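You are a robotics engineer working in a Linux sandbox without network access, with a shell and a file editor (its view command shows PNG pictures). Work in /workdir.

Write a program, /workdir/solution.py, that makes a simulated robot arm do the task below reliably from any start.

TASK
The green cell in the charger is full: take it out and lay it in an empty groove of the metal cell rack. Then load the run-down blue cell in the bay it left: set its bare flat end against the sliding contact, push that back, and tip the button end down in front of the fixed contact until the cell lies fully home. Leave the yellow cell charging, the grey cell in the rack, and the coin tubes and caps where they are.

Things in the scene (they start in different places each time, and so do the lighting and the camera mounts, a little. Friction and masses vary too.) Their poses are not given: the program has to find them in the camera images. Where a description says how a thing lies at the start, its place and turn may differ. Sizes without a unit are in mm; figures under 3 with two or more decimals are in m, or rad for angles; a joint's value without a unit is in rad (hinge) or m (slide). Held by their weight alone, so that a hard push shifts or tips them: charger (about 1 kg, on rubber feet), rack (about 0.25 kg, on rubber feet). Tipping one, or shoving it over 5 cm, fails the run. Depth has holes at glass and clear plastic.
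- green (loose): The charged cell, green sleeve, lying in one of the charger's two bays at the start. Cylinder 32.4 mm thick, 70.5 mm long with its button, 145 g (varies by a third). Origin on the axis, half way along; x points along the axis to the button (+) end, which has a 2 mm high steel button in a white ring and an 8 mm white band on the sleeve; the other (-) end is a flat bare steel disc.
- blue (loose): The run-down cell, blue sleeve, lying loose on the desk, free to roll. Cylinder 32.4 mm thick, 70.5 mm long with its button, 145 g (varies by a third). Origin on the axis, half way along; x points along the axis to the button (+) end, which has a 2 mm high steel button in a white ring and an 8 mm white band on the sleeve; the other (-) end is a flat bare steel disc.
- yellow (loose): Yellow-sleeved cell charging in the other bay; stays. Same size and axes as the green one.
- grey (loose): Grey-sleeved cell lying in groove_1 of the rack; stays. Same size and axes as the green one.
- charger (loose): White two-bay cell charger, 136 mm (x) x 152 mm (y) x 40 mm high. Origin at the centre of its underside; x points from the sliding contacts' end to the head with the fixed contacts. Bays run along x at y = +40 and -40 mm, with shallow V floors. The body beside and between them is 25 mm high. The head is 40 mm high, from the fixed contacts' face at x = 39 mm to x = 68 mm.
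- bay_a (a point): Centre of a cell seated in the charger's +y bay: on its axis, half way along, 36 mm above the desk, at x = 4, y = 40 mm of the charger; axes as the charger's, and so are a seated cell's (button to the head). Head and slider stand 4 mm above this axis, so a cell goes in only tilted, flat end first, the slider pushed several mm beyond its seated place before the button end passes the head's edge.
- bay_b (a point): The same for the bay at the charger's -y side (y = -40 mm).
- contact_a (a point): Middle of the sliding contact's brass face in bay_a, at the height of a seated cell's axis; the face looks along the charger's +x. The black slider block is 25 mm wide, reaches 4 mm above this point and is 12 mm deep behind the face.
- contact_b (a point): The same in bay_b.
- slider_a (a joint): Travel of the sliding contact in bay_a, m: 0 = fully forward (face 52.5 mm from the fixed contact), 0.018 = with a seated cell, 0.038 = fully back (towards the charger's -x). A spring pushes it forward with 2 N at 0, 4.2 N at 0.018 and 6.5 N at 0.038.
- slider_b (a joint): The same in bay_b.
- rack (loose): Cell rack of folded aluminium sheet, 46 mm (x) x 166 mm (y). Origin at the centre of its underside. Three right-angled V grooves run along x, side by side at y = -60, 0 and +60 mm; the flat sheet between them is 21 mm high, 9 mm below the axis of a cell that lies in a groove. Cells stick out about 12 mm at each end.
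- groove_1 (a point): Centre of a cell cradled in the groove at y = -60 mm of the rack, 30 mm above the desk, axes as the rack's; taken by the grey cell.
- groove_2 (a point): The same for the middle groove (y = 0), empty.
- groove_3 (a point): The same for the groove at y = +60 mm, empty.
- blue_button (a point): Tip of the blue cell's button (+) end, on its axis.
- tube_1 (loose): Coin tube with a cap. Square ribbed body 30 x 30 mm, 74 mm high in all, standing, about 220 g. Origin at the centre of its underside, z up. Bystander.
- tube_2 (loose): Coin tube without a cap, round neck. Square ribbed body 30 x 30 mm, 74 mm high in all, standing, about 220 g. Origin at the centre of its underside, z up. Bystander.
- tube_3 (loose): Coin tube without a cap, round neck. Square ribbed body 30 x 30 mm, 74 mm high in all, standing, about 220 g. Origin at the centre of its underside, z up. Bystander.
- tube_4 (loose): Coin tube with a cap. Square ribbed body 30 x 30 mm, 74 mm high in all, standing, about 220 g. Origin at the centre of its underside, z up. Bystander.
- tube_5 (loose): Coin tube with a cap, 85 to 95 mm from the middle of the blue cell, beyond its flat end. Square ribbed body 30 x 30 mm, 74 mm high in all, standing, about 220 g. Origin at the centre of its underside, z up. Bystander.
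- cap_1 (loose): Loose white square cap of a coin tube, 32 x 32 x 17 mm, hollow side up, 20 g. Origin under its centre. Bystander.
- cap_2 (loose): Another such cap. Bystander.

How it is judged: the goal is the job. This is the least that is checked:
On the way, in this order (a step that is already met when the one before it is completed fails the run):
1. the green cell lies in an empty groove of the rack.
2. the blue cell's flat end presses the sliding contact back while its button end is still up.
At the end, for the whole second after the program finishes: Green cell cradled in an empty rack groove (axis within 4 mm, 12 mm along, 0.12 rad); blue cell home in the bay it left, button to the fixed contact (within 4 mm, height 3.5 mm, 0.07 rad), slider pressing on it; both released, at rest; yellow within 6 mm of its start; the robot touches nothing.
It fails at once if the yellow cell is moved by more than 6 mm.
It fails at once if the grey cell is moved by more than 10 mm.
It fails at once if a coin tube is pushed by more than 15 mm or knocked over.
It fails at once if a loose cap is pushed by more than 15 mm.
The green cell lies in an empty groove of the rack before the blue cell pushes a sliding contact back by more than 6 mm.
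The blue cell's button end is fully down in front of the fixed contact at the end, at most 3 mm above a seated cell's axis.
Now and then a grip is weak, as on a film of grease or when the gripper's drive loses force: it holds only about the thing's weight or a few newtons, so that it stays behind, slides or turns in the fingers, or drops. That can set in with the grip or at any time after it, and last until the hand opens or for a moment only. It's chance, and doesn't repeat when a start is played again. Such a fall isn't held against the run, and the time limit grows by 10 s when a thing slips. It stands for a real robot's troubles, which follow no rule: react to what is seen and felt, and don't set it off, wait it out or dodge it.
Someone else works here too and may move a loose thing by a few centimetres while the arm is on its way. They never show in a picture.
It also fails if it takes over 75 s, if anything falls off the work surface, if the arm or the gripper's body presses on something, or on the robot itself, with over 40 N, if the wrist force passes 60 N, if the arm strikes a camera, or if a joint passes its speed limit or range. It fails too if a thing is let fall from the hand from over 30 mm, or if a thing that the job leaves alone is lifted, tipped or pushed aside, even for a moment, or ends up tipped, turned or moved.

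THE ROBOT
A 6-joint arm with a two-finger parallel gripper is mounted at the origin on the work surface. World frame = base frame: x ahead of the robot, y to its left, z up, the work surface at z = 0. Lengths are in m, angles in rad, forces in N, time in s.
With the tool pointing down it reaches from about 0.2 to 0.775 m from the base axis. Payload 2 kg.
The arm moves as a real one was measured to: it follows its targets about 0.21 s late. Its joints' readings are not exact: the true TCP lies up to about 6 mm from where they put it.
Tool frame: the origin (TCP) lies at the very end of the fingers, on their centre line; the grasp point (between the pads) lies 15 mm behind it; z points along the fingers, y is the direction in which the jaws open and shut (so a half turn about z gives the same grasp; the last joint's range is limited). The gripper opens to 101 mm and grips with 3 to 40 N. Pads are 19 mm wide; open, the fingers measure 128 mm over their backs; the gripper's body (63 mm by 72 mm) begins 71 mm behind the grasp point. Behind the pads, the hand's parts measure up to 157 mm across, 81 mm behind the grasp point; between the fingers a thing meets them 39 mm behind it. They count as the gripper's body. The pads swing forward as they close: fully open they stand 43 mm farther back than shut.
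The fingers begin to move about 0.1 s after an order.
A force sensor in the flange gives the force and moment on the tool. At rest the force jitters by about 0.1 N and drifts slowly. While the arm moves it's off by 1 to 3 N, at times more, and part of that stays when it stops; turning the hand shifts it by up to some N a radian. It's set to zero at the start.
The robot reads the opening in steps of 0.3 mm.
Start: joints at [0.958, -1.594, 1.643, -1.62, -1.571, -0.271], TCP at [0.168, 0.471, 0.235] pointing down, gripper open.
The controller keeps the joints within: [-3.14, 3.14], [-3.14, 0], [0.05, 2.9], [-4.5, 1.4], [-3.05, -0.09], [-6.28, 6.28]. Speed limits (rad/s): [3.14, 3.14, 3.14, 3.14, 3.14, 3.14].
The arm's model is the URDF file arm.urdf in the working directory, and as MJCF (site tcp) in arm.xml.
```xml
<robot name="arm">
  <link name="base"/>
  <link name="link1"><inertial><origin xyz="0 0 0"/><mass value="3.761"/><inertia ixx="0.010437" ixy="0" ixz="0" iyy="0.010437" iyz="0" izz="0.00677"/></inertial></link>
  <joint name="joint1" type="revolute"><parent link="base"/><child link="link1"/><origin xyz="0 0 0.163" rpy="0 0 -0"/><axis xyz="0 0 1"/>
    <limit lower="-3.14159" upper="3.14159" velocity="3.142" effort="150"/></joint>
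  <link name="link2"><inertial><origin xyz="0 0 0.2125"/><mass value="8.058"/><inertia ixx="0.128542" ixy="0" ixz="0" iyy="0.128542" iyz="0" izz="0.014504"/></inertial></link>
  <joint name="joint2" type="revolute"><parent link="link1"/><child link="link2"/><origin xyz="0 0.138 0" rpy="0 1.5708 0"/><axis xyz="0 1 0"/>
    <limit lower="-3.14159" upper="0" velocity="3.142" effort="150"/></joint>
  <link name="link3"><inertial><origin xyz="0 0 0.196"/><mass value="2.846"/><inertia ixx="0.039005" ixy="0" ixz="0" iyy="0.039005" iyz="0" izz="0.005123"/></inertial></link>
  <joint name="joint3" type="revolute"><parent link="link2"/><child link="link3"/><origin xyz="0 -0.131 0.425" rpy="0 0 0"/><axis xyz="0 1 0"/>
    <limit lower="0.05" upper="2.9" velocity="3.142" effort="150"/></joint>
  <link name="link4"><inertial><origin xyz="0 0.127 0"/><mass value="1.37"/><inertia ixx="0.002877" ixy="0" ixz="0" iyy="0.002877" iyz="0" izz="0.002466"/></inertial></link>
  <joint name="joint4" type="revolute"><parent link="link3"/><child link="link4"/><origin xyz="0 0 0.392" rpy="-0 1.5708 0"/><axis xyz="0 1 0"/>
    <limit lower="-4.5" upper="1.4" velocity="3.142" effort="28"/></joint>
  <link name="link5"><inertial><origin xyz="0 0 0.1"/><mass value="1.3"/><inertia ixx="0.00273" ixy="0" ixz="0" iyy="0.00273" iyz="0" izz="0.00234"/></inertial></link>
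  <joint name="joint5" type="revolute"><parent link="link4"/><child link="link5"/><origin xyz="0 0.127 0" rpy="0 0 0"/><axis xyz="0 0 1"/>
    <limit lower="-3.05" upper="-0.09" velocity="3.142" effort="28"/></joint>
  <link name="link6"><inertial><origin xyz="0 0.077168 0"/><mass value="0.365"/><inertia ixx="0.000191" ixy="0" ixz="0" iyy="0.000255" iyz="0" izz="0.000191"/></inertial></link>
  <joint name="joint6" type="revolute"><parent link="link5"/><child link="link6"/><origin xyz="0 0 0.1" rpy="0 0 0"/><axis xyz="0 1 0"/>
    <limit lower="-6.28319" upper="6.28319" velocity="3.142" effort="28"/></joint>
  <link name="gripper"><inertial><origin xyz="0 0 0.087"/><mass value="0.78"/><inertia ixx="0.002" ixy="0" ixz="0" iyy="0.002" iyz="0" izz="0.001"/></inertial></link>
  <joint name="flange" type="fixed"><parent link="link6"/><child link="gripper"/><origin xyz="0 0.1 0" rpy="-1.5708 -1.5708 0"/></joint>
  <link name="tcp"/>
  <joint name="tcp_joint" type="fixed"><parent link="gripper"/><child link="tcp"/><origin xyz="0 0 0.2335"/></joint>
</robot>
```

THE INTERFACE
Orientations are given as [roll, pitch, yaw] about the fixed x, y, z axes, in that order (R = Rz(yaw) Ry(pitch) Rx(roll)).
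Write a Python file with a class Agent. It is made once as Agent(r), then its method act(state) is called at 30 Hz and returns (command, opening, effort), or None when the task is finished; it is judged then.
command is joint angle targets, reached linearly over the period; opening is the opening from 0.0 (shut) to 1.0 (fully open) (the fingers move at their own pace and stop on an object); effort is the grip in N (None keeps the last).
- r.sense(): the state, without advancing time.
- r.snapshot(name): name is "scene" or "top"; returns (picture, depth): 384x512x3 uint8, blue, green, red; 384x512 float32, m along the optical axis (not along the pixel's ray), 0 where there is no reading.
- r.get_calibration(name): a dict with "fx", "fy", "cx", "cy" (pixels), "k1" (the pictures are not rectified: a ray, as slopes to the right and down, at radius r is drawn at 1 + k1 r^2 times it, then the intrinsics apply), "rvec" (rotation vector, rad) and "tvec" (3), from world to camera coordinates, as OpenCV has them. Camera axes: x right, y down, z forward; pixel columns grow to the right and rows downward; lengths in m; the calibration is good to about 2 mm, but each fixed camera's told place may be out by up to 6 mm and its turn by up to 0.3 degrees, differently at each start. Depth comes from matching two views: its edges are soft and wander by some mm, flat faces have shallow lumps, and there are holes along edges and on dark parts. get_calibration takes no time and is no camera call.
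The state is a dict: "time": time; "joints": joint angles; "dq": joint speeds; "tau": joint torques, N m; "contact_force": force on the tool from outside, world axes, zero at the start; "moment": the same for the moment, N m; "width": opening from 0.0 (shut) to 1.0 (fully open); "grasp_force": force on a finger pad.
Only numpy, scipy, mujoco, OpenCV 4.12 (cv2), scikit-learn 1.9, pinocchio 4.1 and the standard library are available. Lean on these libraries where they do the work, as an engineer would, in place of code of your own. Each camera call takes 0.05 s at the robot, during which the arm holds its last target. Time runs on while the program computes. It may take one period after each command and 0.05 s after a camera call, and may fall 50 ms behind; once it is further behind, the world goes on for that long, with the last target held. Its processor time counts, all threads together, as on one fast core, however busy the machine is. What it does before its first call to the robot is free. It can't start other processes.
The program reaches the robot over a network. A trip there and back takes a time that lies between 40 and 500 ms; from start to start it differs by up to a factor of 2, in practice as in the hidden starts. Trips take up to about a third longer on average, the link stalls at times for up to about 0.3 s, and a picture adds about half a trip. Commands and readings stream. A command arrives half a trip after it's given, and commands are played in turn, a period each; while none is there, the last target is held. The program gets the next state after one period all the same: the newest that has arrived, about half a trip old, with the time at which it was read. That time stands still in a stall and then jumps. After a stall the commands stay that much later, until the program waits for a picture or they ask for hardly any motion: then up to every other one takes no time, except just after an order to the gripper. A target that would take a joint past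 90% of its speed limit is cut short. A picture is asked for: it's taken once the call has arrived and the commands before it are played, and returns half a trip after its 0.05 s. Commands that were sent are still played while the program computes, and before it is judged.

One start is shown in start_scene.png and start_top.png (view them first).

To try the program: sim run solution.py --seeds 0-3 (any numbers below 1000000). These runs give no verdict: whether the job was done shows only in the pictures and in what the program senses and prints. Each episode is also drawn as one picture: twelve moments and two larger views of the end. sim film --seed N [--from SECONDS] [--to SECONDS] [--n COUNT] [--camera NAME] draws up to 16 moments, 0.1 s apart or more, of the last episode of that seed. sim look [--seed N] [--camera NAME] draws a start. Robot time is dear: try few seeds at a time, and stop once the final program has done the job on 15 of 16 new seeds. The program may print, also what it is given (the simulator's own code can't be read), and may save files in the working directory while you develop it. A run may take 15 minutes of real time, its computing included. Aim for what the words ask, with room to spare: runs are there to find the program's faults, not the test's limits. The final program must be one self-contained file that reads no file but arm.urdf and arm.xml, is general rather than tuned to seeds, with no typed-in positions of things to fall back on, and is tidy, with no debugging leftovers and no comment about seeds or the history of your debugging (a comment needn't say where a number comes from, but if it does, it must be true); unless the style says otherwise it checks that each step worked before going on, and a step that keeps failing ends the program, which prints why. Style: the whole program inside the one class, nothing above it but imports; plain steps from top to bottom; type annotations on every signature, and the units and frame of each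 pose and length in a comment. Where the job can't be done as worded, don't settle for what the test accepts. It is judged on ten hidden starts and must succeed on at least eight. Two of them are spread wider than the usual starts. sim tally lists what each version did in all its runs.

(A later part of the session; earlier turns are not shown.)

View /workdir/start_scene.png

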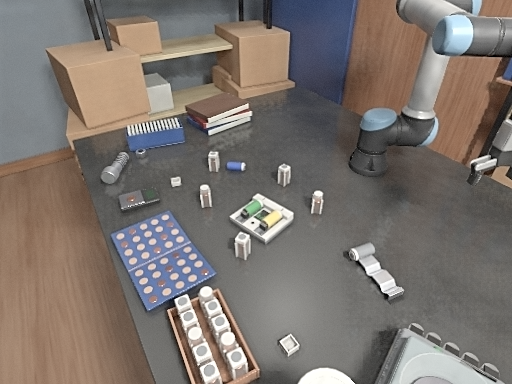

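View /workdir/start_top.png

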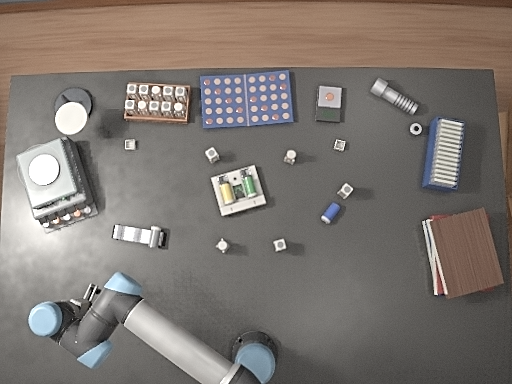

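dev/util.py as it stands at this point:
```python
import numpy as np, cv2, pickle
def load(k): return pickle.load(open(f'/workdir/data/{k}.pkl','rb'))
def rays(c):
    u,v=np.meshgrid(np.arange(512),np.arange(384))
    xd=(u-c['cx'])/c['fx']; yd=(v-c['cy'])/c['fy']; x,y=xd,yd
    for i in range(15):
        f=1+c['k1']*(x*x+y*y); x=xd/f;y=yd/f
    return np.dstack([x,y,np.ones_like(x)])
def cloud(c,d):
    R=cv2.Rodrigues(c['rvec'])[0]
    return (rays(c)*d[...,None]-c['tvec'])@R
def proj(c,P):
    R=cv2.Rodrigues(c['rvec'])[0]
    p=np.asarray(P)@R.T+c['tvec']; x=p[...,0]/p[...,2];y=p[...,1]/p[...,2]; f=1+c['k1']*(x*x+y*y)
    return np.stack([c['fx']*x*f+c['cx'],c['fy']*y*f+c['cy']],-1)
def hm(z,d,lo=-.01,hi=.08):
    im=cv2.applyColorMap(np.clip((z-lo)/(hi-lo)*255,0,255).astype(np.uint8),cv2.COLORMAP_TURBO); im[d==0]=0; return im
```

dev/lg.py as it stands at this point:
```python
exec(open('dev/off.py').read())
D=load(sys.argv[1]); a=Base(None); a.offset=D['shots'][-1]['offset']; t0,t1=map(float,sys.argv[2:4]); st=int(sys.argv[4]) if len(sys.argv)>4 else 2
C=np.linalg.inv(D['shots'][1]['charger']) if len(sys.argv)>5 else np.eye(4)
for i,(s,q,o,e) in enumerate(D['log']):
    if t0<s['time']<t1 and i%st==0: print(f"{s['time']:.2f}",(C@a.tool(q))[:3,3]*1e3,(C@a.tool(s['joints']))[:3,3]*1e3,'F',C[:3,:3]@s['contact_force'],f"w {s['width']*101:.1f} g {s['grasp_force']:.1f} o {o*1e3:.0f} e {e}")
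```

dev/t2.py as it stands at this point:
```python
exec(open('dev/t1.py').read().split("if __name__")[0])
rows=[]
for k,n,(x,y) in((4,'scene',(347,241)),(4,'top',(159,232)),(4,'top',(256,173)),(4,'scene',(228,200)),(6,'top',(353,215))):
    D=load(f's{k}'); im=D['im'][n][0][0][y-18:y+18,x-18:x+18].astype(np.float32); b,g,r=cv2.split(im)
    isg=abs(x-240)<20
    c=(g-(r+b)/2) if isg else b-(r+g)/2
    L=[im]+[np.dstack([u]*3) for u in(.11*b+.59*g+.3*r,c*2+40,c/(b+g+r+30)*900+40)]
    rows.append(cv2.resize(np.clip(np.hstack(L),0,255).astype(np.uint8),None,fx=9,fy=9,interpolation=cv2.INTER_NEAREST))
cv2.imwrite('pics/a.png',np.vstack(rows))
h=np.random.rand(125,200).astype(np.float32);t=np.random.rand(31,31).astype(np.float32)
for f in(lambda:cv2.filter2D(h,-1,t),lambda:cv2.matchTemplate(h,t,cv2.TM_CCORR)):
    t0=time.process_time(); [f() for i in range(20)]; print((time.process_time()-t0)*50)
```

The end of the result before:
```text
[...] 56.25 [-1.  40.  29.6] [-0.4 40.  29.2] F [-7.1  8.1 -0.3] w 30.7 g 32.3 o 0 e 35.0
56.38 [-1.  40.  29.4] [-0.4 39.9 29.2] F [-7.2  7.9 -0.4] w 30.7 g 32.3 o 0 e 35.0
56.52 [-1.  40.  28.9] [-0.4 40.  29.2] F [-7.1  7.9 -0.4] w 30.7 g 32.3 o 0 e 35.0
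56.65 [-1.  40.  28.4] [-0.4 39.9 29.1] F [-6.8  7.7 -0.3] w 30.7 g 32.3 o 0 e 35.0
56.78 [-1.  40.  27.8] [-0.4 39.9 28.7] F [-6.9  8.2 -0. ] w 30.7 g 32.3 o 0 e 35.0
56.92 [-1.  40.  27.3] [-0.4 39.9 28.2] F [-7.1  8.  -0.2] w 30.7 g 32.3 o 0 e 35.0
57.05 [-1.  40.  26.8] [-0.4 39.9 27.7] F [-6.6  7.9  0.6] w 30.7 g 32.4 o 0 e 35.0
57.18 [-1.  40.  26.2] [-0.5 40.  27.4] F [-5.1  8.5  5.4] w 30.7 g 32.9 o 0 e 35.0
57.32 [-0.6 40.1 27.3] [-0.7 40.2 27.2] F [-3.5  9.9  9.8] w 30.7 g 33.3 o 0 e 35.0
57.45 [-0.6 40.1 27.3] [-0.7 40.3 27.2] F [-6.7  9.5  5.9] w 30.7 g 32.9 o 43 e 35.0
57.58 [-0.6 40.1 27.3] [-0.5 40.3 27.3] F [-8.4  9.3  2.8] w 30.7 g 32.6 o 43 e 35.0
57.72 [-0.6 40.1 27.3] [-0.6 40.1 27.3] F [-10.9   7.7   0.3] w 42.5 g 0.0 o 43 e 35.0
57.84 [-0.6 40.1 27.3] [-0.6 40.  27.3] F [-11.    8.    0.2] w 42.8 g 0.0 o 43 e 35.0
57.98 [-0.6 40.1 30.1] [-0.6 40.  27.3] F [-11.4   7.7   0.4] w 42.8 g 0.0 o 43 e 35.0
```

```bash
cd /workdir; python dev/lg.py r0 30.1 30.5 1; cat > dev/t6.py <<'E'
exec(open('dev/off.py').read())
a=start(sys.argv[1]); C=a.charger.copy(); rows=[]
for k in range(len(a.robot.D['shots'])):
    at(a,k); out=[]
    for v in a.views:
        T,s=a.fit([v],a.charger_model(),C,a.ON_DESK); T,s=a.fit([v],a.charger_model(),T,a.ON_DESK); out+=[f5(np.linalg.inv(C)@T)[:4],round(s,2)]
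    print(k,round(a.state['time'],1),*out)
    if k==1:
        T=a.tool(a.state['joints']); T[:3,3]+=a.robot.D['shots'][2]['offset']
        rows.append(np.vstack([draw(a,v,[(s,a.pose([0,0,.08])) for s,_ in a.hand_model()],T@a.pose([0,0,-.08]),32,5) for v in a.views]))
    if a.held is not None and (k>7):
        t='blue'; T=a.tool(a.state['joints'])@a.find_held(t); rows.append(np.vstack([draw(a,v,a.cell_model(t),T,20,8) for v in a.views]))
cv2.imwrite('pics/a.png',np.hstack(rows))
E
python dev/t6.py r0
```

View /workdir/pics/a.png

```text
30.12 [ 536.6 -270.5   15.7] [ 536.9 -270.8    6.5] F [-11.2 -13.9  10.6] w 30.7 g 30.4 o 0 e 35.0
30.15 [ 536.6 -270.5   18.3] [ 536.9 -270.8    6.5] F [-11.4 -14.5  10.7] w 30.7 g 30.4 o 0 e 35.0
30.15 [ 536.6 -270.5   20.9] [ 536.9 -270.8    6.5] F [-11.4 -14.5  10.7] w 30.7 g 30.4 o 0 e 35.0
30.15 [ 536.6 -270.5   23.3] [ 536.9 -270.8    6.5] F [-11.4 -14.5  10.7] w 30.7 g 30.4 o 0 e 35.0
30.15 [ 536.6 -270.5   25.5] [ 536.9 -270.8    6.5] F [-11.4 -14.5  10.7] w 30.7 g 30.4 o 0 e 35.0
30.15 [ 536.6 -270.5   27.4] [ 536.9 -270.8    6.5] F [-11.4 -14.5  10.7] w 30.7 g 30.4 o 0 e 35.0
30.15 [ 536.6 -270.5   28.9] [ 536.9 -270.8    6.5] F [-11.4 -14.5  10.7] w 30.7 g 30.4 o 0 e 35.0
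30.35 [ 536.5 -270.5    7.3] [ 536.5 -270.5    7.3] F [ -8.1 -15.6  -2.7] w 30.7 g 31.9 o 0 e 35.0
30.38 [ 536.5 -270.5    7.3] [ 536.5 -270.4    8.2] F [ -8.1 -15.3  -2.6] w 30.7 g 31.9 o 0 e 35.0
30.43 [ 536.5 -270.5    7.3] [ 536.5 -270.4    9.4] F [ -8.  -15.9  -2. ] w 30.7 g 31.9 o 0 e 35.0
30.45 [ 536.5 -270.5    7.3] [ 536.5 -270.4   10.2] F [ -8.3 -15.9  -2.2] w 30.7 g 31.9 o 0 e 35.0
30.49 [ 536.5 -270.5    7.3] [ 536.5 -270.4   11.6] F [ -8.2 -15.2  -1.8] w 30.7 g 31.9 o 0 e 35.0
0 0.4 [-0.0, 0.1, 0.0, -0.1] 0.85 [0.3, -1.7, 0.0, -0.1] 0.82
1 4.2 [0.0, 0.1, 0.0, -0.1] 0.83 [0.2, -1.7, 0.0, -0.1] 0.83
2 6.4 [-0.2, -1.7, 0.0, -0.1] 0.88 [0.2, -2.2, 0.0, -0.1] 0.86
3 13.3 [0.3, 0.1, 0.0, -0.0] 0.86 [0.2, -2.5, 0.0, -0.2] 0.9
4 16.0 [-0.3, 0.3, 0.0, -0.1] 0.9 [-0.1, -2.7, 0.0, -0.2] 0.87
5 21.7 [0.2, 0.2, 0.0, -0.1] 0.86 [0.2, -2.4, 0.0, -0.2] 0.93
6 25.2 [-0.0, 0.1, 0.0, -0.1] 0.84 [0.2, -2.3, 0.0, -0.2] 0.89
7 28.0 [0.1, 0.0, 0.0, -0.1] 0.86 [0.2, -2.1, 0.0, -0.1] 0.9
8 34.4 [0.0, 0.1, 0.0, -0.0] 0.85 [0.3, -2.3, 0.0, -0.1] 0.88
9 41.6 [0.0, 0.0, 0.0, -0.1] 0.86 [0.3, -2.3, 0.0, -0.2] 0.89
10 43.7 [0.1, 0.1, 0.0, -0.1] 0.84 [0.2, -2.2, 0.0, -0.1] 0.88
11 48.4 [0.1, -0.5, 0.0, 0.2] 0.82 [0.3, -2.3, 0.0, -0.2] 0.88
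12 50.1 [1.8, -0.6, 0.0, -0.5] 0.91 [0.2, -2.3, 0.0, -0.1] 0.87
13 53.5 [1.7, -0.4, 0.0, -0.5] 0.88 [0.1, 10.3, 0.0, -0.1] 0.65
14 60.4 [-3.6, 0.2, 0.0, 0.8] 0.85 [-3.5, -1.6, 0.0, 0.8] 0.84
```

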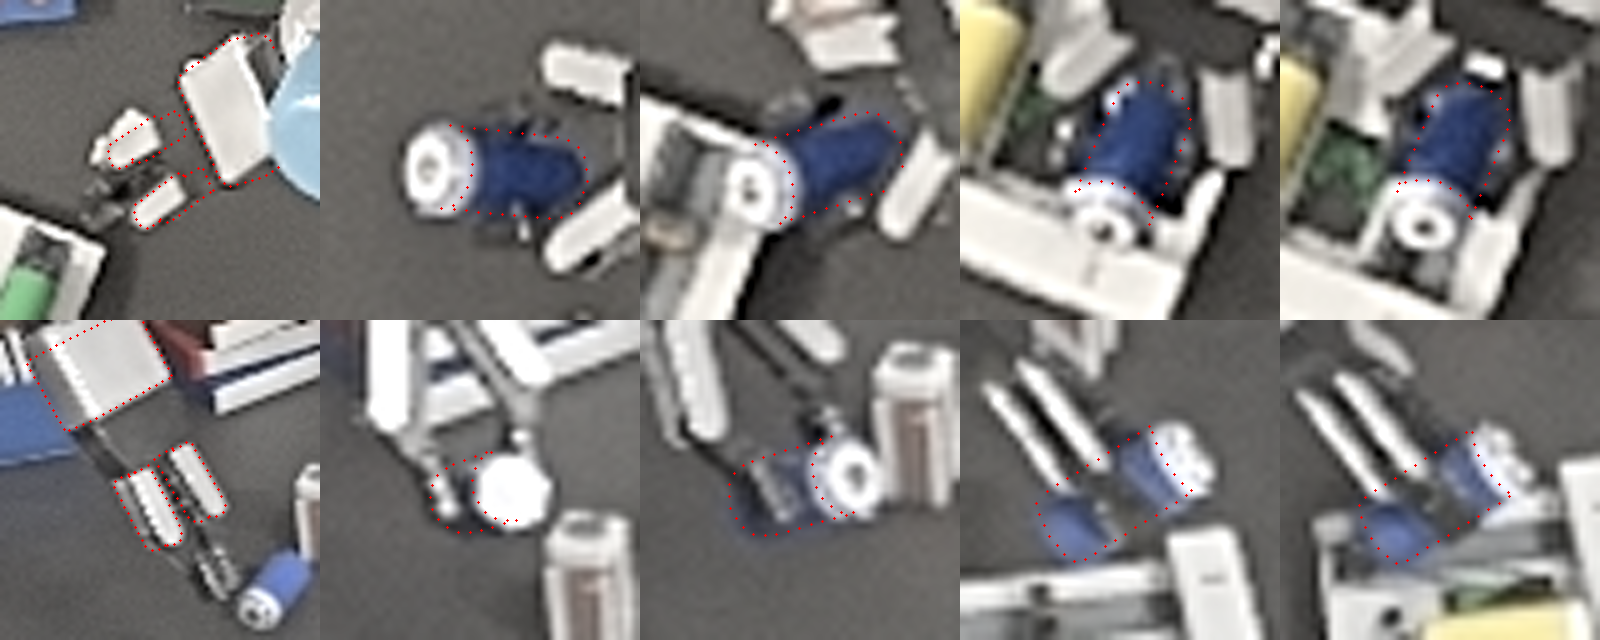

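```bash
cd /workdir; sim film --seed 0 --from 50 --to 59 --n 16 --camera scene; python dev/lg.py r0 53.4 59.5 1 c | cut -c1-90; python -c "
import cv2,glob,os
f=max(glob.glob('pics/film*'),key=os.path.getmtime); print(f,cv2.imread(f).shape)"
```

```text
picture: /workdir/pics/part_0_0.png
53.52 [-6.6 40.  48.3] [-5.9 39.9 48.4] F [-3.5  7.3 -3.6] w 30.7 g 31.9 o 0 e 35.0
53.54 [-6.6 40.  48.3] [-5.9 39.9 48.4] F [-3.   7.3 -3.8] w 30.7 g 31.9 o 0 e 35.0
53.58 [-6.6 40.  48.2] [-5.9 39.9 48.4] F [-2.9  7.5 -3.9] w 30.7 g 31.9 o 0 e 35.0
53.62 [-6.6 40.  48.1] [-5.9 39.9 48.4] F [-3.4  7.4 -3.7] w 30.7 g 31.9 o 0 e 35.0
53.65 [-6.6 40.  48. ] [-5.9 39.9 48.4] F [-3.1  7.6 -3.7] w 30.7 g 31.9 o 0 e 35.0
53.68 [-6.6 40.  47.9] [-5.9 39.9 48.4] F [-3.1  7.7 -3.7] w 30.7 g 31.9 o 0 e 35.0
53.72 [-6.5 40.  47.7] [-5.9 39.9 48.3] F [-2.9  7.2 -3.8] w 30.7 g 31.9 o 0 e 35.0
53.76 [-6.5 40.  47.5] [-5.9 39.9 48.3] F [-3.   7.4 -3.9] w 30.7 g 31.9 o 0 e 35.0
53.77 [-6.5 40.  47.2] [-5.9 39.9 48.3] F [-2.9  7.3 -3.6] w 30.7 g 31.9 o 0 e 35.0
53.82 [-6.5 40.  46.9] [-5.9 39.9 48.3] F [-3.1  7.6 -3.5] w 30.7 g 31.9 o 0 e 35.0
53.85 [-6.4 40.  46.5] [-5.8 39.9 48.2] F [-3.4  7.3 -3.6] w 30.7 g 31.9 o 0 e 35.0
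53.88 [-6.4 40.  46.2] [-5.9 39.9 48.1] F [-3.4  7.3 -3.7] w 30.7 g 31.9 o 0 e 35.0
53.91 [-6.3 40.  45.7] [-5.9 39.9 48. ] F [-3.5  7.2 -3.4] w 30.7 g 31.9 o 0 e 35.0
53.95 [-6.3 40.  45.2] [-5.9 39.9 47.8] F [-3.8  7.  -3.7] w 30.7 g 31.9 o 0 e 35.0
53.98 [-6.3 40.  44.7] [-5.9 39.9 47.7] F [-3.   7.4 -3.7] w 30.7 g 31.9 o 0 e 35.0
54.02 [-6.2 40.  44.2] [-5.9 39.9 47.4] F [-3.3  7.3 -3.5] w 30.7 g 31.9 o 0 e 35.0
54.05 [-6.2 40.  43.6] [-5.9 39.9 47.2] F [-3.5  7.2 -3.2] w 30.7 g 32.0 o 0 e 35.0
54.08 [-6.2 40.  42.9] [-5.9 39.9 46.9] F [-4.   6.9 -4.1] w 30.7 g 32.0 o 0 e 35.0
54.12 [-6.1 40.  42.3] [-5.9 39.9 46.5] F [-4.8  8.  -3.3] w 30.7 g 32.0 o 0 e 35.0
54.15 [-6.1 40.  41.6] [-5.9 39.9 46.1] F [-4.1  7.6 -3.8] w 30.7 g 32.1 o 0 e 35.0
54.18 [-6.1 40.  40.9] [-5.9 39.9 45.7] F [-3.6  8.  -3.8] w 30.7 g 32.1 o 0 e 35.0
54.22 [-6.1 40.  40.2] [-5.9 39.9 45.3] F [-3.9  7.4 -4.6] w 30.7 g 32.1 o 0 e 35.0
54.24 [-6.2 40.  39.5] [-5.9 39.9 44.9] F [-3.6  7.4 -3.3] w 30.7 g 32.1 o 0 e 35.0
54.28 [-6.2 40.  38.8] [-5.9 39.9 44.2] F [-4.8  7.4 -3.6] w 30.7 g 32.1 o 0 e 35.0
54.32 [-6.3 40.  38.1] [-5.9 39.9 43.7] F [-4.1  7.6 -4.2] w 30.7 g 32.1 o 0 e 35.0
54.34 [-6.3 40.  37.5] [-5.9 39.9 43.2] F [-3.8  7.5 -4.2] w 30.7 g 32.1 o 0 e 35.0
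54.38 [-6.4 40.  36.8] [-5.9 40.  42.4] F [-4.6  7.3 -3.8] w 30.7 g 32.1 o 0 e 35.0
54.42 [-6.5 40.  36.2] [-5.9 39.9 41.8] F [-5.1  6.8 -3.2] w 30.7 g 32.1 o 0 e 35.0
54.44 [-6.5 40.  35.6] [-5.9 39.9 41.3] F [-5.2  6.5 -3.9] w 30.7 g 32.1 o 0 e 35.0
54.48 [-6.6 40.  35. ] [-6.  39.9 40.4] F [-5.4  7.7 -4.1] w 30.7 g 32.1 o 0 e 35.0
54.52 [-6.7 40.  34.5] [-6.  39.9 39.7] F [-4.2  7.  -4.1] w 30.7 g 32.1 o 0 e 35.0
54.54 [-6.8 40.  34. ] [-6.  39.9 39.2] F [-5.6  7.2 -3.3] w 30.7 g 32.1 o 0 e 35.0
54.58 [-6.9 40.  33.6] [-6.1 39.9 38.3] F [-5.5  7.2 -3.1] w 30.7 g 32.1 o 0 e 35.0
54.62 [-7.  40.  33.2] [-6.1 39.9 37.6] F [-6.3  7.6 -2.9] w 30.7 g 32.1 o 0 e 35.0
54.65 [-7.  40.  32.8] [-6.1 39.9 36.9] F [-5.2  8.  -3.3] w 30.7 g 32.1 o 0 e 35.0
54.68 [-7.1 40.  32.5] [-6.2 39.9 36.3] F [-5.6  7.  -2.8] w 30.7 g 32.1 o 0 e 35.0
54.72 [-7.1 40.  32.3] [-6.2 39.9 35.7] F [-4.9  7.1 -2.3] w 30.7 g 32.1 o 0 e 35.0
54.74 [-7.2 40.  32.1] [-6.2 39.9 35.3] F [-5.4  7.1 -2.4] w 30.7 g 32.1 o 0 e 35.0
54.78 [-7.2 40.  32. ] [-6.2 39.9 34.6] F [-5.7  7.4 -2.4] w 30.7 g 32.1 o 0 e 35.0
54.82 [-7.2 40.  31.9] [-6.2 39.9 34.1] F [-6.1  7.8 -2.4] w 30.7 g 32.1 o 0 e 35.0
54.85 [-7.3 40.  31.8] [-6.2 39.9 33.6] F [-5.9  8.4 -2.8] w 30.7 g 32.1 o 0 e 35.0
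54.88 [-7.3 40.  31.8] [-6.2 39.9 33.3] F [-5.6  7.8 -2.6] w 30.7 g 32.1 o 0 e 35.0
54.92 [-7.3 40.  31.8] [-6.2 39.9 32.8] F [-5.8  7.9 -2.7] w 30.7 g 32.1 o 0 e 35.0
54.93 [-7.3 40.  31.8] [-6.3 39.9 32.6] F [-5.8  7.4 -2.9] w 30.7 g 32.1 o 0 e 35.0
54.98 [-7.2 40.  31.8] [-6.2 39.9 32.2] F [-5.2  7.8 -2.3] w 30.7 g 32.1 o 0 e 35.0
55.02 [-7.  40.  31.7] [-6.2 39.9 32. ] F [-5.7  8.2 -3.1] w 30.7 g 32.1 o 0 e 35.0
55.04 [-6.6 40.  31.6] [-6.3 39.9 31.8] F [-5.5  7.9 -2.7] w 30.7 g 32.1 o 0 e 35.0
55.08 [-6.  40.  31.3] [-6.3 39.9 31.6] F [-5.6  7.7 -2.4] w 30.7 g 32.1 o 0 e 35.0
55.12 [-5.1 40.  31. ] [-6.3 39.9 31.5] F [-6.1  8.2 -2.4] w 30.7 g 32.1 o 0 e 35.0
55.15 [-4.1 40.  30.7] [-6.3 39.9 31.4] F [-6.3  8.2 -2.7] w 30.7 g 32.1 o 0 e 35.0
55.18 [-3.2 40.  30.3] [-6.3 39.9 31.4] F [-6.3  7.7 -2.7] w 30.7 g 32.1 o 0 e 35.0
55.22 [-2.3 40.  30. ] [-6.2 39.9 31.3] F [-6.3  7.6 -2.8] w 30.7 g 32.1 o 0 e 35.0
55.24 [-1.7 40.  29.8] [-6.2 39.9 31.2] F [-6.   7.5 -2.2] w 30.7 g 32.1 o 0 e 35.0
55.27 [-1.2 40.  29.7] [-6.  39.9 31.1] F [-6.3  7.4 -2.1] w 30.7 g 32.1 o 0 e 35.0
55.32 [-1.1 40.  29.6] [-5.6 39.9 31. ] F [-6.6  7.4 -1.5] w 30.7 g 32.2 o 0 e 35.0
55.35 [-1.  40.  29.6] [-5.2 39.9 30.8] F [-6.7  7.7 -1.1] w 30.7 g 32.2 o 0 e 35.0
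55.38 [-1.  40.  29.6] [-4.7 39.9 30.7] F [-6.6  7.2 -0.4] w 30.7 g 32.3 o 0 e 35.0
55.41 [-1.  40.  29.6] [-4.2 40.  30.5] F [-7.   7.8  0.2] w 30.7 g 32.4 o 0 e 35.0
55.45 [-1.  40.  29.6] [-3.4 40.  30.3] F [-6.9  7.5  0.1] w 30.7 g 32.3 o 0 e 35.0
55.48 [-1.  40.  29.6] [-2.8 40.  30.1] F [-6.9  7.6  0.1] w 30.7 g 32.3 o 0 e 35.0
55.52 [-1.  40.  29.6] [-2.3 39.9 29.9] F [-7.4  7.8 -0.1] w 30.7 g 32.3 o 0 e 35.0
55.54 [-1.  40.  29.6] [-2.  40.  29.8] F [-6.7  8.1 -0.5] w 30.7 g 32.3 o 0 e 35.0
55.58 [-1.  40.  29.6] [-1.5 39.9 29.6] F [-6.8  7.5 -0.6] w 30.7 g 32.3 o 0 e 35.0
55.62 [-1.  40.  29.6] [-1.2 39.9 29.5] F [-7.2  7.7 -0.2] w 30.7 g 32.3 o 0 e 35.0
55.66 [-1.  40.  29.6] [-0.9 39.9 29.4] F [-7.5  7.9 -0.5] w 30.7 g 32.3 o 0 e 35.0
55.67 [-1.  40.  29.6] [-0.9 39.9 29.4] F [-7.4  8.2 -0. ] w 30.7 g 32.3 o 0 e 35.0
55.72 [-1.  40.  29.6] [-0.7 39.9 29.3] F [-7.1  7.8 -0.1] w 30.7 g 32.3 o 0 e 35.0
55.75 [-1.  40.  29.6] [-0.6 39.9 29.3] F [-7.1  7.9 -0.5] w 30.7 g 32.3 o 0 e 35.0
55.77 [-1.  40.  29.6] [-0.6 39.9 29.3] F [-7.   7.9 -0.3] w 30.7 g 32.3 o 0 e 35.0
55.80 [-1.  40.  29.6] [-0.5 39.9 29.3] F [-7.   8.  -0.5] w 30.7 g 32.3 o 0 e 35.0
55.83 [-1.  40.  29.6] [-0.5 39.9 29.3] F [-7.   7.7 -0.7] w 30.7 g 32.3 o 0 e 35.0
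55.87 [-1.  40.  29.6] [-0.5 39.9 29.2] F [-7.2  7.6 -0.3] w 30.7 g 32.3 o 0 e 35.0
55.91 [-1.  40.  29.6] [-0.5 40.  29.2] F [-7.2  7.9 -0.3] w 30.7 g 32.3 o 0 e 35.0
55.95 [-1.  40.  29.6] [-0.4 39.9 29.2] F [-7.2  8.  -0.2] w 30.7 g 32.3 o 0 e 35.0
55.98 [-1.  40.  29.6] [-0.4 39.9 29.2] F [-7.1  8.3 -0.3] w 30.7 g 32.3 o 0 e 35.0
56.02 [-1.  40.  29.6] [-0.4 40.  29.2] F [-7.1  8.2 -0.4] w 30.7 g 32.3 o 0 e 35.0
56.05 [-1.  40.  29.6] [-0.4 39.9 29.2] F [-7.2  8.2 -0.2] w 30.7 g 32.3 o 0 e 35.0
56.08 [-1.  40.  29.6] [-0.4 39.9 29.2] F [-7.1  8.  -0.2] w 30.7 g 32.3 o 0 e 35.0
56.12 [-1.  40.  29.6] [-0.4 39.9 29.2] F [-7.2  7.9 -0.2] w 30.7 g 32.3 o 0 e 35.0
56.15 [-1.  40.  29.6] [-0.4 40.  29.2] F [-7.3  8.  -0.1] w 30.7 g 32.3 o 0 e 35.0
56.18 [-1.  40.  29.6] [-0.4 39.9 29.2] F [-7.   8.1 -0.4] w 30.7 g 32.3 o 0 e 35.0
56.20 [-1.  40.  29.6] [-0.4 40.  29.2] F [-7.3  8.  -0.4] w 30.7 g 32.3 o 0 e 35.0
56.25 [-1.  40.  29.6] [-0.4 40.  29.2] F [-7.1  8.1 -0.3] w 30.7 g 32.3 o 0 e 35.0
56.28 [-1.  40.  29.6] [-0.4 40.  29.2] F [-6.9  8.2 -0.3] w 30.7 g 32.3 o 0 e 35.0
56.32 [-1.  40.  29.6] [-0.4 39.9 29.2] F [-7.1  8.  -0.3] w 30.7 g 32.3 o 0 e 35.0
56.35 [-1.  40.  29.6] [-0.4 39.9 29.2] F [-7.2  7.7 -0.4] w 30.7 g 32.3 o 0 e 35.0
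56.38 [-1.  40.  29.4] [-0.4 39.9 29.2] F [-7.2  7.9 -0.4] w 30.7 g 32.3 o 0 e 35.0
56.42 [-1.  40.  29.3] [-0.4 40.  29.2] F [-6.9  8.2 -0.1] w 30.7 g 32.3 o 0 e 35.0
56.45 [-1.  40.  29.2] [-0.4 39.9 29.2] F [-7.1  8.  -0.3] w 30.7 g 32.3 o 0 e 35.0
56.48 [-1. 40. 29.] [-0.4 39.9 29.2] F [-7.3  8.3 -0.2] w 30.7 g 32.3 o 0 e 35.0
56.52 [-1.  40.  28.9] [-0.4 40.  29.2] F [-7.1  7.9 -0.4] w 30.7 g 32.3 o 0 e 35.0
56.54 [-1.  40.  28.8] [-0.4 39.9 29.2] F [-7.4  8.2 -0.2] w 30.7 g 32.3 o 0 e 35.0
56.58 [-1.  40.  28.6] [-0.4 39.9 29.2] F [-7.2  8.  -0.1] w 30.7 g 32.3 o 0 e 35.0
56.62 [-1.  40.  28.5] [-0.4 39.9 29.2] F [-7.3  7.8 -0.4] w 30.7 g 32.3 o 0 e 35.0
56.65 [-1.  40.  28.4] [-0.4 39.9 29.1] F [-6.8  7.7 -0.3] w 30.7 g 32.3 o 0 e 35.0
56.68 [-1.  40.  28.2] [-0.4 40.  29. ] F [-7.2  7.6 -0.3] w 30.7 g 32.3 o 0 e 35.0
56.72 [-1.  40.  28.1] [-0.4 39.9 28.9] F [-7.1  7.7 -0.4] w 30.7 g 32.3 o 0 e 35.0
56.75 [-1. 40. 28.] [-0.4 40.  28.8] F [-7.   7.9 -0.1] w 30.7 g 32.3 o 0 e 35.0
56.78 [-1.  40.  27.8] [-0.4 39.9 28.7] F [-6.9  8.2 -0. ] w 30.7 g 32.3 o 0 e 35.0
56.81 [-1.  40.  27.7] [-0.4 39.9 28.6] F [-6.8  8.1 -0.1] w 30.7 g 32.3 o 0 e 35.0
56.84 [-1.  40.  27.6] [-0.4 39.9 28.5] F [-7.   8.1 -0.2] w 30.7 g 32.3 o 0 e 35.0
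56.88 [-1.  40.  27.4] [-0.4 39.9 28.3] F [-6.3  7.7 -0.4] w 30.7 g 32.3 o 0 e 35.0
56.92 [-1.  40.  27.3] [-0.4 39.9 28.2] F [-7.1  8.  -0.2] w 30.7 g 32.3 o 0 e 35.0
56.95 [-1.  40.  27.2] [-0.4 39.9 28.1] F [-6.7  8.  -0. ] w 30.7 g 32.3 o 0 e 35.0
56.98 [-1. 40. 27.] [-0.4 39.9 27.9] F [-6.8  8.3 -0.2] w 30.7 g 32.3 o 0 e 35.0
57.02 [-1.  40.  26.9] [-0.4 39.9 27.8] F [-6.6  7.8  0.2] w 30.7 g 32.3 o 0 e 35.0
57.05 [-1.  40.  26.8] [-0.4 39.9 27.7] F [-6.6  7.9  0.6] w 30.7 g 32.4 o 0 e 35.0
57.08 [-1.  40.  26.6] [-0.4 39.9 27.6] F [-6.5  7.9  1.3] w 30.7 g 32.5 o 0 e 35.0
57.12 [-1.  40.  26.5] [-0.4 40.  27.5] F [-5.8  8.1  2.2] w 30.7 g 32.6 o 0 e 35.0
57.16 [-1.  40.  26.4] [-0.5 40.  27.4] F [-5.3  8.4  4.7] w 30.7 g 32.8 o 0 e 35.0
57.18 [-1.  40.  26.2] [-0.5 40.  27.4] F [-5.1  8.5  5.4] w 30.7 g 32.9 o 0 e 35.0
57.22 [-0.6 40.1 27.3] [-0.6 40.1 27.3] F [-4.6  9.3  6.6] w 30.7 g 33.0 o 0 e 35.0
57.24 [-0.6 40.1 27.3] [-0.6 40.1 27.3] F [-4.4  9.4  7.4] w 30.7 g 33.1 o 0 e 35.0
57.28 [-0.6 40.1 27.3] [-0.6 40.1 27.2] F [-4.1  9.7  8.8] w 30.7 g 33.2 o 0 e 35.0
57.32 [-0.6 40.1 27.3] [-0.7 40.2 27.2] F [-3.5  9.9  9.8] w 30.7 g 33.3 o 0 e 35.0
57.35 [-0.6 40.1 27.3] [-0.7 40.2 27.1] F [-3.8 10.3 10.7] w 30.7 g 33.4 o 0 e 35.0
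57.38 [-0.6 40.1 27.3] [-0.8 40.2 27.1] F [-3.7 10.1 10.6] w 30.7 g 33.4 o 0 e 35.0
57.42 [-0.6 40.1 27.3] [-0.7 40.3 27.1] F [-5.2  9.7  8.1] w 30.7 g 33.1 o 43 e 35.0
57.45 [-0.6 40.1 27.3] [-0.7 40.3 27.2] F [-6.7  9.5  5.9] w 30.7 g 32.9 o 43 e 35.0
57.48 [-0.6 40.1 27.3] [-0.6 40.3 27.2] F [-7.6  9.8  4.4] w 30.7 g 32.8 o 43 e 35.0
57.51 [-0.6 40.1 27.3] [-0.6 40.3 27.2] F [-8.1  9.7  3.4] w 30.7 g 32.7 o 43 e 35.0
57.56 [-0.6 40.1 27.3] [-0.5 40.3 27.2] F [-8.3  9.4  2.8] w 30.7 g 32.6 o 43 e 35.0
57.58 [-0.6 40.1 27.3] [-0.5 40.3 27.3] F [-8.4  9.3  2.8] w 30.7 g 32.6 o 43 e 35.0
57.62 [-0.6 40.1 27.3] [-0.3 40.2 27.2] F [-10.1   8.2  -1.3] w 32.9 g 0.0 o 43 e 35.0
57.65 [-0.6 40.1 27.3] [-0.4 40.1 27.2] F [-11.1   7.9   0.5] w 35.8 g 0.0 o 43 e 35.0
57.68 [-0.6 40.1 27.3] [-0.6 40.1 27.3] F [-10.8   8.1   0.5] w 40.0 g 0.0 o 43 e 35.0
57.72 [-0.6 40.1 27.3] [-0.6 40.1 27.3] F [-10.9   7.7   0.3] w 42.5 g 0.0 o 43 e 35.0
57.73 [-0.6 40.1 27.3] [-0.6 40.1 27.3] F [-11.    7.9   0.5] w 42.5 g 0.0 o 43 e 35.0
57.78 [-0.6 40.1 27.3] [-0.6 40.1 27.3] F [-10.7   8.    0.3] w 42.5 g 0.0 o 43 e 35.0
57.82 [-0.6 40.1 27.3] [-0.6 40.  27.3] F [-11.1   7.9   0.4] w 42.8 g 0.0 o 43 e 35.0
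57.84 [-0.6 40.1 27.3] [-0.6 40.  27.3] F [-11.    8.    0.2] w 42.8 g 0.0 o 43 e 35.0
57.88 [-0.6 40.1 27.4] [-0.6 40.  27.3] F [-11.1   7.9   0.1] w 42.8 g 0.0 o 43 e 35.0
57.92 [-0.6 40.1 27.7] [-0.6 40.1 27.3] F [-11.    8.    0.4] w 42.8 g 0.0 o 43 e 35.0
57.95 [-0.6 40.1 28.6] [-0.6 40.  27.3] F [-11.1   7.9   0.6] w 42.8 g 0.0 o 43 e 35.0
57.98 [-0.6 40.1 30.1] [-0.6 40.  27.3] F [-11.4   7.7   0.4] w 42.8 g 0.0 o 43 e 35.0
58.02 [-0.6 40.1 32.4] [-0.6 40.  27.3] F [-10.7   7.8   0.5] w 42.8 g 0.0 o 43 e 35.0
58.04 [-0.6 40.1 35.6] [-0.6 40.1 27.3] F [-11.    7.9   0.3] w 42.8 g 0.0 o 43 e 35.0
58.08 [-0.6 40.1 39.5] [-0.6 40.1 27.4] F [-10.8   7.7   0.3] w 42.8 g 0.0 o 43 e 35.0
58.12 [-0.6 40.1 44.3] [-0.5 40.1 27.5] F [-10.9   7.8   0.2] w 42.8 g 0.0 o 43 e 35.0
58.14 [-0.6 40.1 49.7] [-0.5 40.1 27.6] F [-10.9   8.1   0.3] w 42.8 g 0.0 o 43 e 35.0
58.18 [-0.6 40.1 55.8] [-0.5 40.1 28.2] F [-10.3   8.1   0. ] w 42.8 g 0.0 o 43 e 35.0
58.21 [-0.6 40.1 62.3] [-0.5 40.1 28.8] F [-10.7   8.3  -0.1] w 42.8 g 0.0 o 43 e 35.0
58.25 [-0.6 40.1 69.2] [-0.4 40.1 30.3] F [-10.3   7.3  -0.7] w 42.8 g 0.0 o 43 e 35.0
58.28 [-0.6 40.1 76.2] [-0.4 40.  32.1] F [-9.6  7.8 -0.3] w 42.8 g 0.0 o 43 e 35.0
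58.32 [-0.6 40.1 83.2] [-0.4 40.1 34.4] F [-10.9   7.5  -0.5] w 42.8 g 0.0 o 43 e 35.0
58.36 [-0.6 40.1 90. ] [-0.4 40.1 38.1] F [-10.8   6.9  -0.5] w 42.8 g 0.0 o 43 e 35.0
58.38 [-0.6 40.1 96.6] [-0.4 40.1 40.7] F [-10.9   6.9  -0.3] w 42.8 g 0.0 o 43 e 35.0
58.41 [ -0.6  40.1 102.6] [-0.5 40.1 43.8] F [-11.2   6.8  -0.7] w 42.8 g 0.0 o 43 e 35.0
58.45 [ -0.6  40.1 108.1] [-0.6 40.1 49.6] F [-10.5   7.3  -0.1] w 42.8 g 0.0 o 43 e 35.0
58.48 [ -0.6  40.1 112.8] [-0.7 40.1 54.9] F [-11.1   8.1  -0.5] w 42.8 g 0.0 o 43 e 35.0
58.52 [ -0.6  40.1 116.8] [-0.8 40.1 60.6] F [-10.    8.8  -0.7] w 42.8 g 0.0 o 43 e 35.0
58.55 [ -0.6  40.1 119.9] [-0.8 40.1 66.5] F [-9.3  7.7 -0.1] w 42.8 g 0.0 o 43 e 35.0
58.58 [ -0.6  40.1 122.2] [-0.9 40.1 72.7] F [-9.6  7.7  0.4] w 42.8 g 0.0 o 43 e 35.0
58.62 [ -0.6  40.1 123.7] [-1.  40.1 79. ] F [-10.2   7.5   0.3] w 42.8 g 0.0 o 43 e 35.0
58.65 [ -0.6  40.1 124.6] [-1.1 40.1 85.1] F [-10.4   7.    0.5] w 42.8 g 0.0 o 43 e 35.0
58.69 [ -0.6  40.1 124.9] [-1.2 40.  92.5] F [-9.5  7.2 -0.2] w 42.8 g 0.0 o 43 e 35.0
58.73 [ -0.6  40.1 125. ] [-1.2 40.1 98. ] F [-10.    7.8  -0.1] w 42.8 g 0.0 o 43 e 35.0
58.75 [ -0.6  40.1 125. ] [ -1.2  40.  101.8] F [-10.5   8.1   0.2] w 42.8 g 0.0 o 43 e 35
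58.77 [ -1.   40.5 125. ] [ -1.2  40.  104.2] F [-11.2   8.3   0.2] w 42.8 g 0.0 o 43 e 35
58.81 [ -2.   41.6 125. ] [ -1.1  40.  109.5] F [-10.8   7.4   0.7] w 42.8 g 0.0 o 43 e 35
58.84 [ -3.6  43.3 125. ] [ -1.1  40.  113. ] F [-10.9   6.7  -0.1] w 42.8 g 0.0 o 43 e 35
58.88 [ -5.9  45.9 125. ] [ -1.   40.  116.5] F [-11.5   7.9  -0.4] w 42.8 g 0.0 o 43 e 35
58.92 [ -8.9  49.1 125. ] [ -1.   40.  118.7] F [-11.    6.8  -0.1] w 42.8 g 0.0 o 43 e 35
58.95 [-12.5  52.9 125. ] [ -0.9  40.1 120.3] F [-10.9   7.5  -0.4] w 42.8 g 0.0 o 43 e 35
58.98 [-16.4  57.1 125. ] [ -0.9  40.1 121.6] F [-10.6   7.3   0.1] w 42.8 g 0.0 o 43 e 35
59.00 [-20.5  61.5 125. ] [ -0.9  40.2 122.1] F [-10.2   7.3   0.2] w 42.8 g 0.0 o 43 e 35
59.05 [-24.6  66.  125. ] [ -1.3  40.6 123.1] F [-9.9  6.2  0.1] w 42.8 g 0.0 o 43 e 35.0
59.08 [-28.5  70.2 125. ] [ -2.   41.4 123.6] F [-9.5  7.1 -0.3] w 42.8 g 0.0 o 43 e 35.0
59.12 [-32.1  74.  125. ] [ -3.1  42.5 123.9] F [-9.4  7.  -0.1] w 42.8 g 0.0 o 43 e 35.0
59.14 [-35.   77.2 125. ] [ -4.3  43.7 124.1] F [-10.4   7.1   0. ] w 42.8 g 0.0 o 43 e 35
59.18 [-37.4  79.8 125. ] [ -6.9  46.3 124.2] F [-9.1  7.6 -0. ] w 42.8 g 0.0 o 43 e 35.0
59.22 [-39.   81.5 125. ] [ -9.5  49.  124.1] F [-9.2  7.9  0.1] w 42.8 g 0.0 o 43 e 35.0
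59.25 [-40.   82.5 125. ] [-12.5  52.1 124. ] F [-8.6  8.4 -0.8] w 42.8 g 0.0 o 43 e 35.0
59.28 [-40.4  83.  125. ] [-15.8  55.5 123.9] F [-9.6  8.3 -1.7] w 42.8 g 0.0 o 43 e 35.0
59.30 [-40.4  83.  125. ] [-17.5  57.4 123.8] F [-10.5   8.1  -1.6] w 42.8 g 0.0 o 43 e 35
59.34 [-40.4  83.  125. ] [-21.9  62.  123.7] F [-9.  11.7 -1.2] w 42.8 g 0.0 o 43 e 35.0
59.38 [-40.4  83.  125. ] [-26.1  66.6 123.6] F [-10.9  11.2  -1.7] w 42.8 g 0.0 o 43 e 35
59.42 [-40.4  83.  125. ] [-29.1  70.  123.5] F [-10.2  12.8  -3.5] w 42.8 g 0.0 o 43 e 35
59.45 [-40.4  83.  125. ] [-31.8  73.  123.5] F [-11.1  13.4  -3.4] w 42.8 g 0.0 o 43 e 35
59.48 [-40.4  83.  125. ] [-33.9  75.5 123.5] F [-9.8 15.1 -4.7] w 42.8 g 0.0 o 43 e 35.0
pics/film_17_0.png (1125, 1200, 3)
```

```bash
cd /workdir; grep -n "guard" dev/run.py; python - <<'E'
import sys; sys.path.insert(0,'dev')
from util import *
D=load('r0')
for i,(s,q,o,e) in enumerate(D['log']):
    if 29.75<s['time']<30.45: print(i,round(s['time'],3),s['contact_force'].round(1),s['moment'].round(2),q.round(4),e)
E
```

View /workdir/pics/part_0_0.png

```text
177:        yield from self.move(grasp, 0.05, guard=12)
185:        yield from self.move(self.pose([0, 0, 0.025]) @ grasp, 0.04, guard=25)
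212:        yield from self.move(entry, 0.035, guard=12)
213:        yield from self.move(self.holding(self.in_bay(0.027, self.LEAN, 0.026)), 0.03, guard=16)
218:        yield from self.follow(tipping, 1.5, guard=18)
310:        yield from self.move(start, 0.03, guard=14)
426:    def move(self, goal: np.ndarray, speed: float = 0.3, guard: float = np.inf) -> Iterator[None]:
427:        """Take the TCP straight to goal (world) at a mean speed (m/s); for guard see follow()."""
439:        yield from self.follow(path, np.linalg.norm(end[:3] - start[:3]) / speed, guard)
441:    def follow(self, path: list[np.ndarray], seconds: float, guard: float = np.inf) -> Iterator[None]:
443:        the force on the tool changes by more than guard (N)."""
455:            if np.linalg.norm(self.state["contact_force"] - free) > guard:
795 29.758 [-11.2 -13.8   8.3] [ 0.05  1.19 -0.13] [-0.6938 -1.196   1.7743 -2.1491 -1.5708  1.8115] 35.0
796 29.792 [-11.5 -13.9   7.8] [ 0.05  1.19 -0.13] [-0.6938 -1.196   1.7743 -2.1491 -1.5708  1.8115] 35.0
797 29.808 [-11.2 -13.7   8.4] [ 0.03  1.21 -0.13] [-0.6938 -1.196   1.7743 -2.1491 -1.5708  1.8115] 35.0
798 29.858 [-11.  -13.8   8.4] [ 0.06  1.23 -0.12] [-0.6938 -1.196   1.7743 -2.1491 -1.5708  1.8115] 35.0
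799 29.892 [-15.5 -10.7  31. ] [ 1.28  2.89 -0.11] [-0.6938 -1.196   1.7742 -2.149  -1.5708  1.8115] 35.0
800 29.917 [-11.  -14.   10.5] [-0.03  1.05 -0.12] [-0.6938 -1.1964  1.7739 -2.1484 -1.5708  1.8115] 35.0
801 29.958 [-11.  -14.2  10.5] [-0.02  1.15 -0.13] [-0.6938 -1.1971  1.7733 -2.147  -1.5708  1.8115] 35.0
802 29.992 [-11.2 -14.   10.5] [-0.01  1.15 -0.13] [-0.6938 -1.1985  1.7721 -2.1445 -1.5708  1.8115] 35.0
803 30.025 [-11.2 -13.9  10.7] [-0.02  1.14 -0.13] [-0.6938 -1.2004  1.7705 -2.1409 -1.5708  1.8115] 35.0
804 30.058 [-11.1 -14.   10.8] [-0.01  1.15 -0.13] [-0.6938 -1.2028  1.7684 -2.1364 -1.5708  1.8115] 35.0
805 30.092 [-11.1 -14.3  10.4] [-0.01  1.16 -0.13] [-0.6938 -1.2056  1.7658 -2.131  -1.5708  1.8115] 35.0
806 30.125 [-11.2 -13.9  10.6] [-0.02  1.15 -0.12] [-0.6938 -1.2087  1.763  -2.125  -1.5708  1.8115] 35.0
807 30.15 [-11.4 -14.5  10.7] [-0.02  1.14 -0.12] [-0.6938 -1.212   1.7599 -2.1188 -1.5708  1.8115] 35.0
808 30.15 [-11.4 -14.5  10.7] [-0.02  1.14 -0.12] [-0.6938 -1.2152  1.7568 -2.1125 -1.5708  1.8115] 35.0
809 30.15 [-11.4 -14.5  10.7] [-0.02  1.14 -0.12] [-0.6938 -1.2182  1.7539 -2.1065 -1.5708  1.8115] 35.0
810 30.15 [-11.4 -14.5  10.7] [-0.02  1.14 -0.12] [-0.6938 -1.2209  1.7512 -2.1011 -1.5708  1.8115] 35.0
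811 30.15 [-11.4 -14.5  10.7] [-0.02  1.14 -0.12] [-0.6938 -1.2232  1.7489 -2.0965 -1.5708  1.8115] 35.0
812 30.15 [-11.4 -14.5  10.7] [-0.02  1.14 -0.12] [-0.6938 -1.2249  1.7471 -2.093  -1.5708  1.8115] 35.0
813 30.35 [ -8.1 -15.6  -2.7] [-0.55  0.29 -0.12] [-0.6938 -1.1981  1.7726 -2.145  -1.5708  1.8115] 35.0
814 30.383 [ -8.1 -15.3  -2.6] [-0.55  0.29 -0.13] [-0.6938 -1.1981  1.7726 -2.145  -1.5708  1.8115] 35.0
815 30.425 [ -8.  -15.9  -2. ] [-0.57  0.26 -0.14] [-0.6938 -1.1981  1.7726 -2.145  -1.5708  1.8115] 35.0
```

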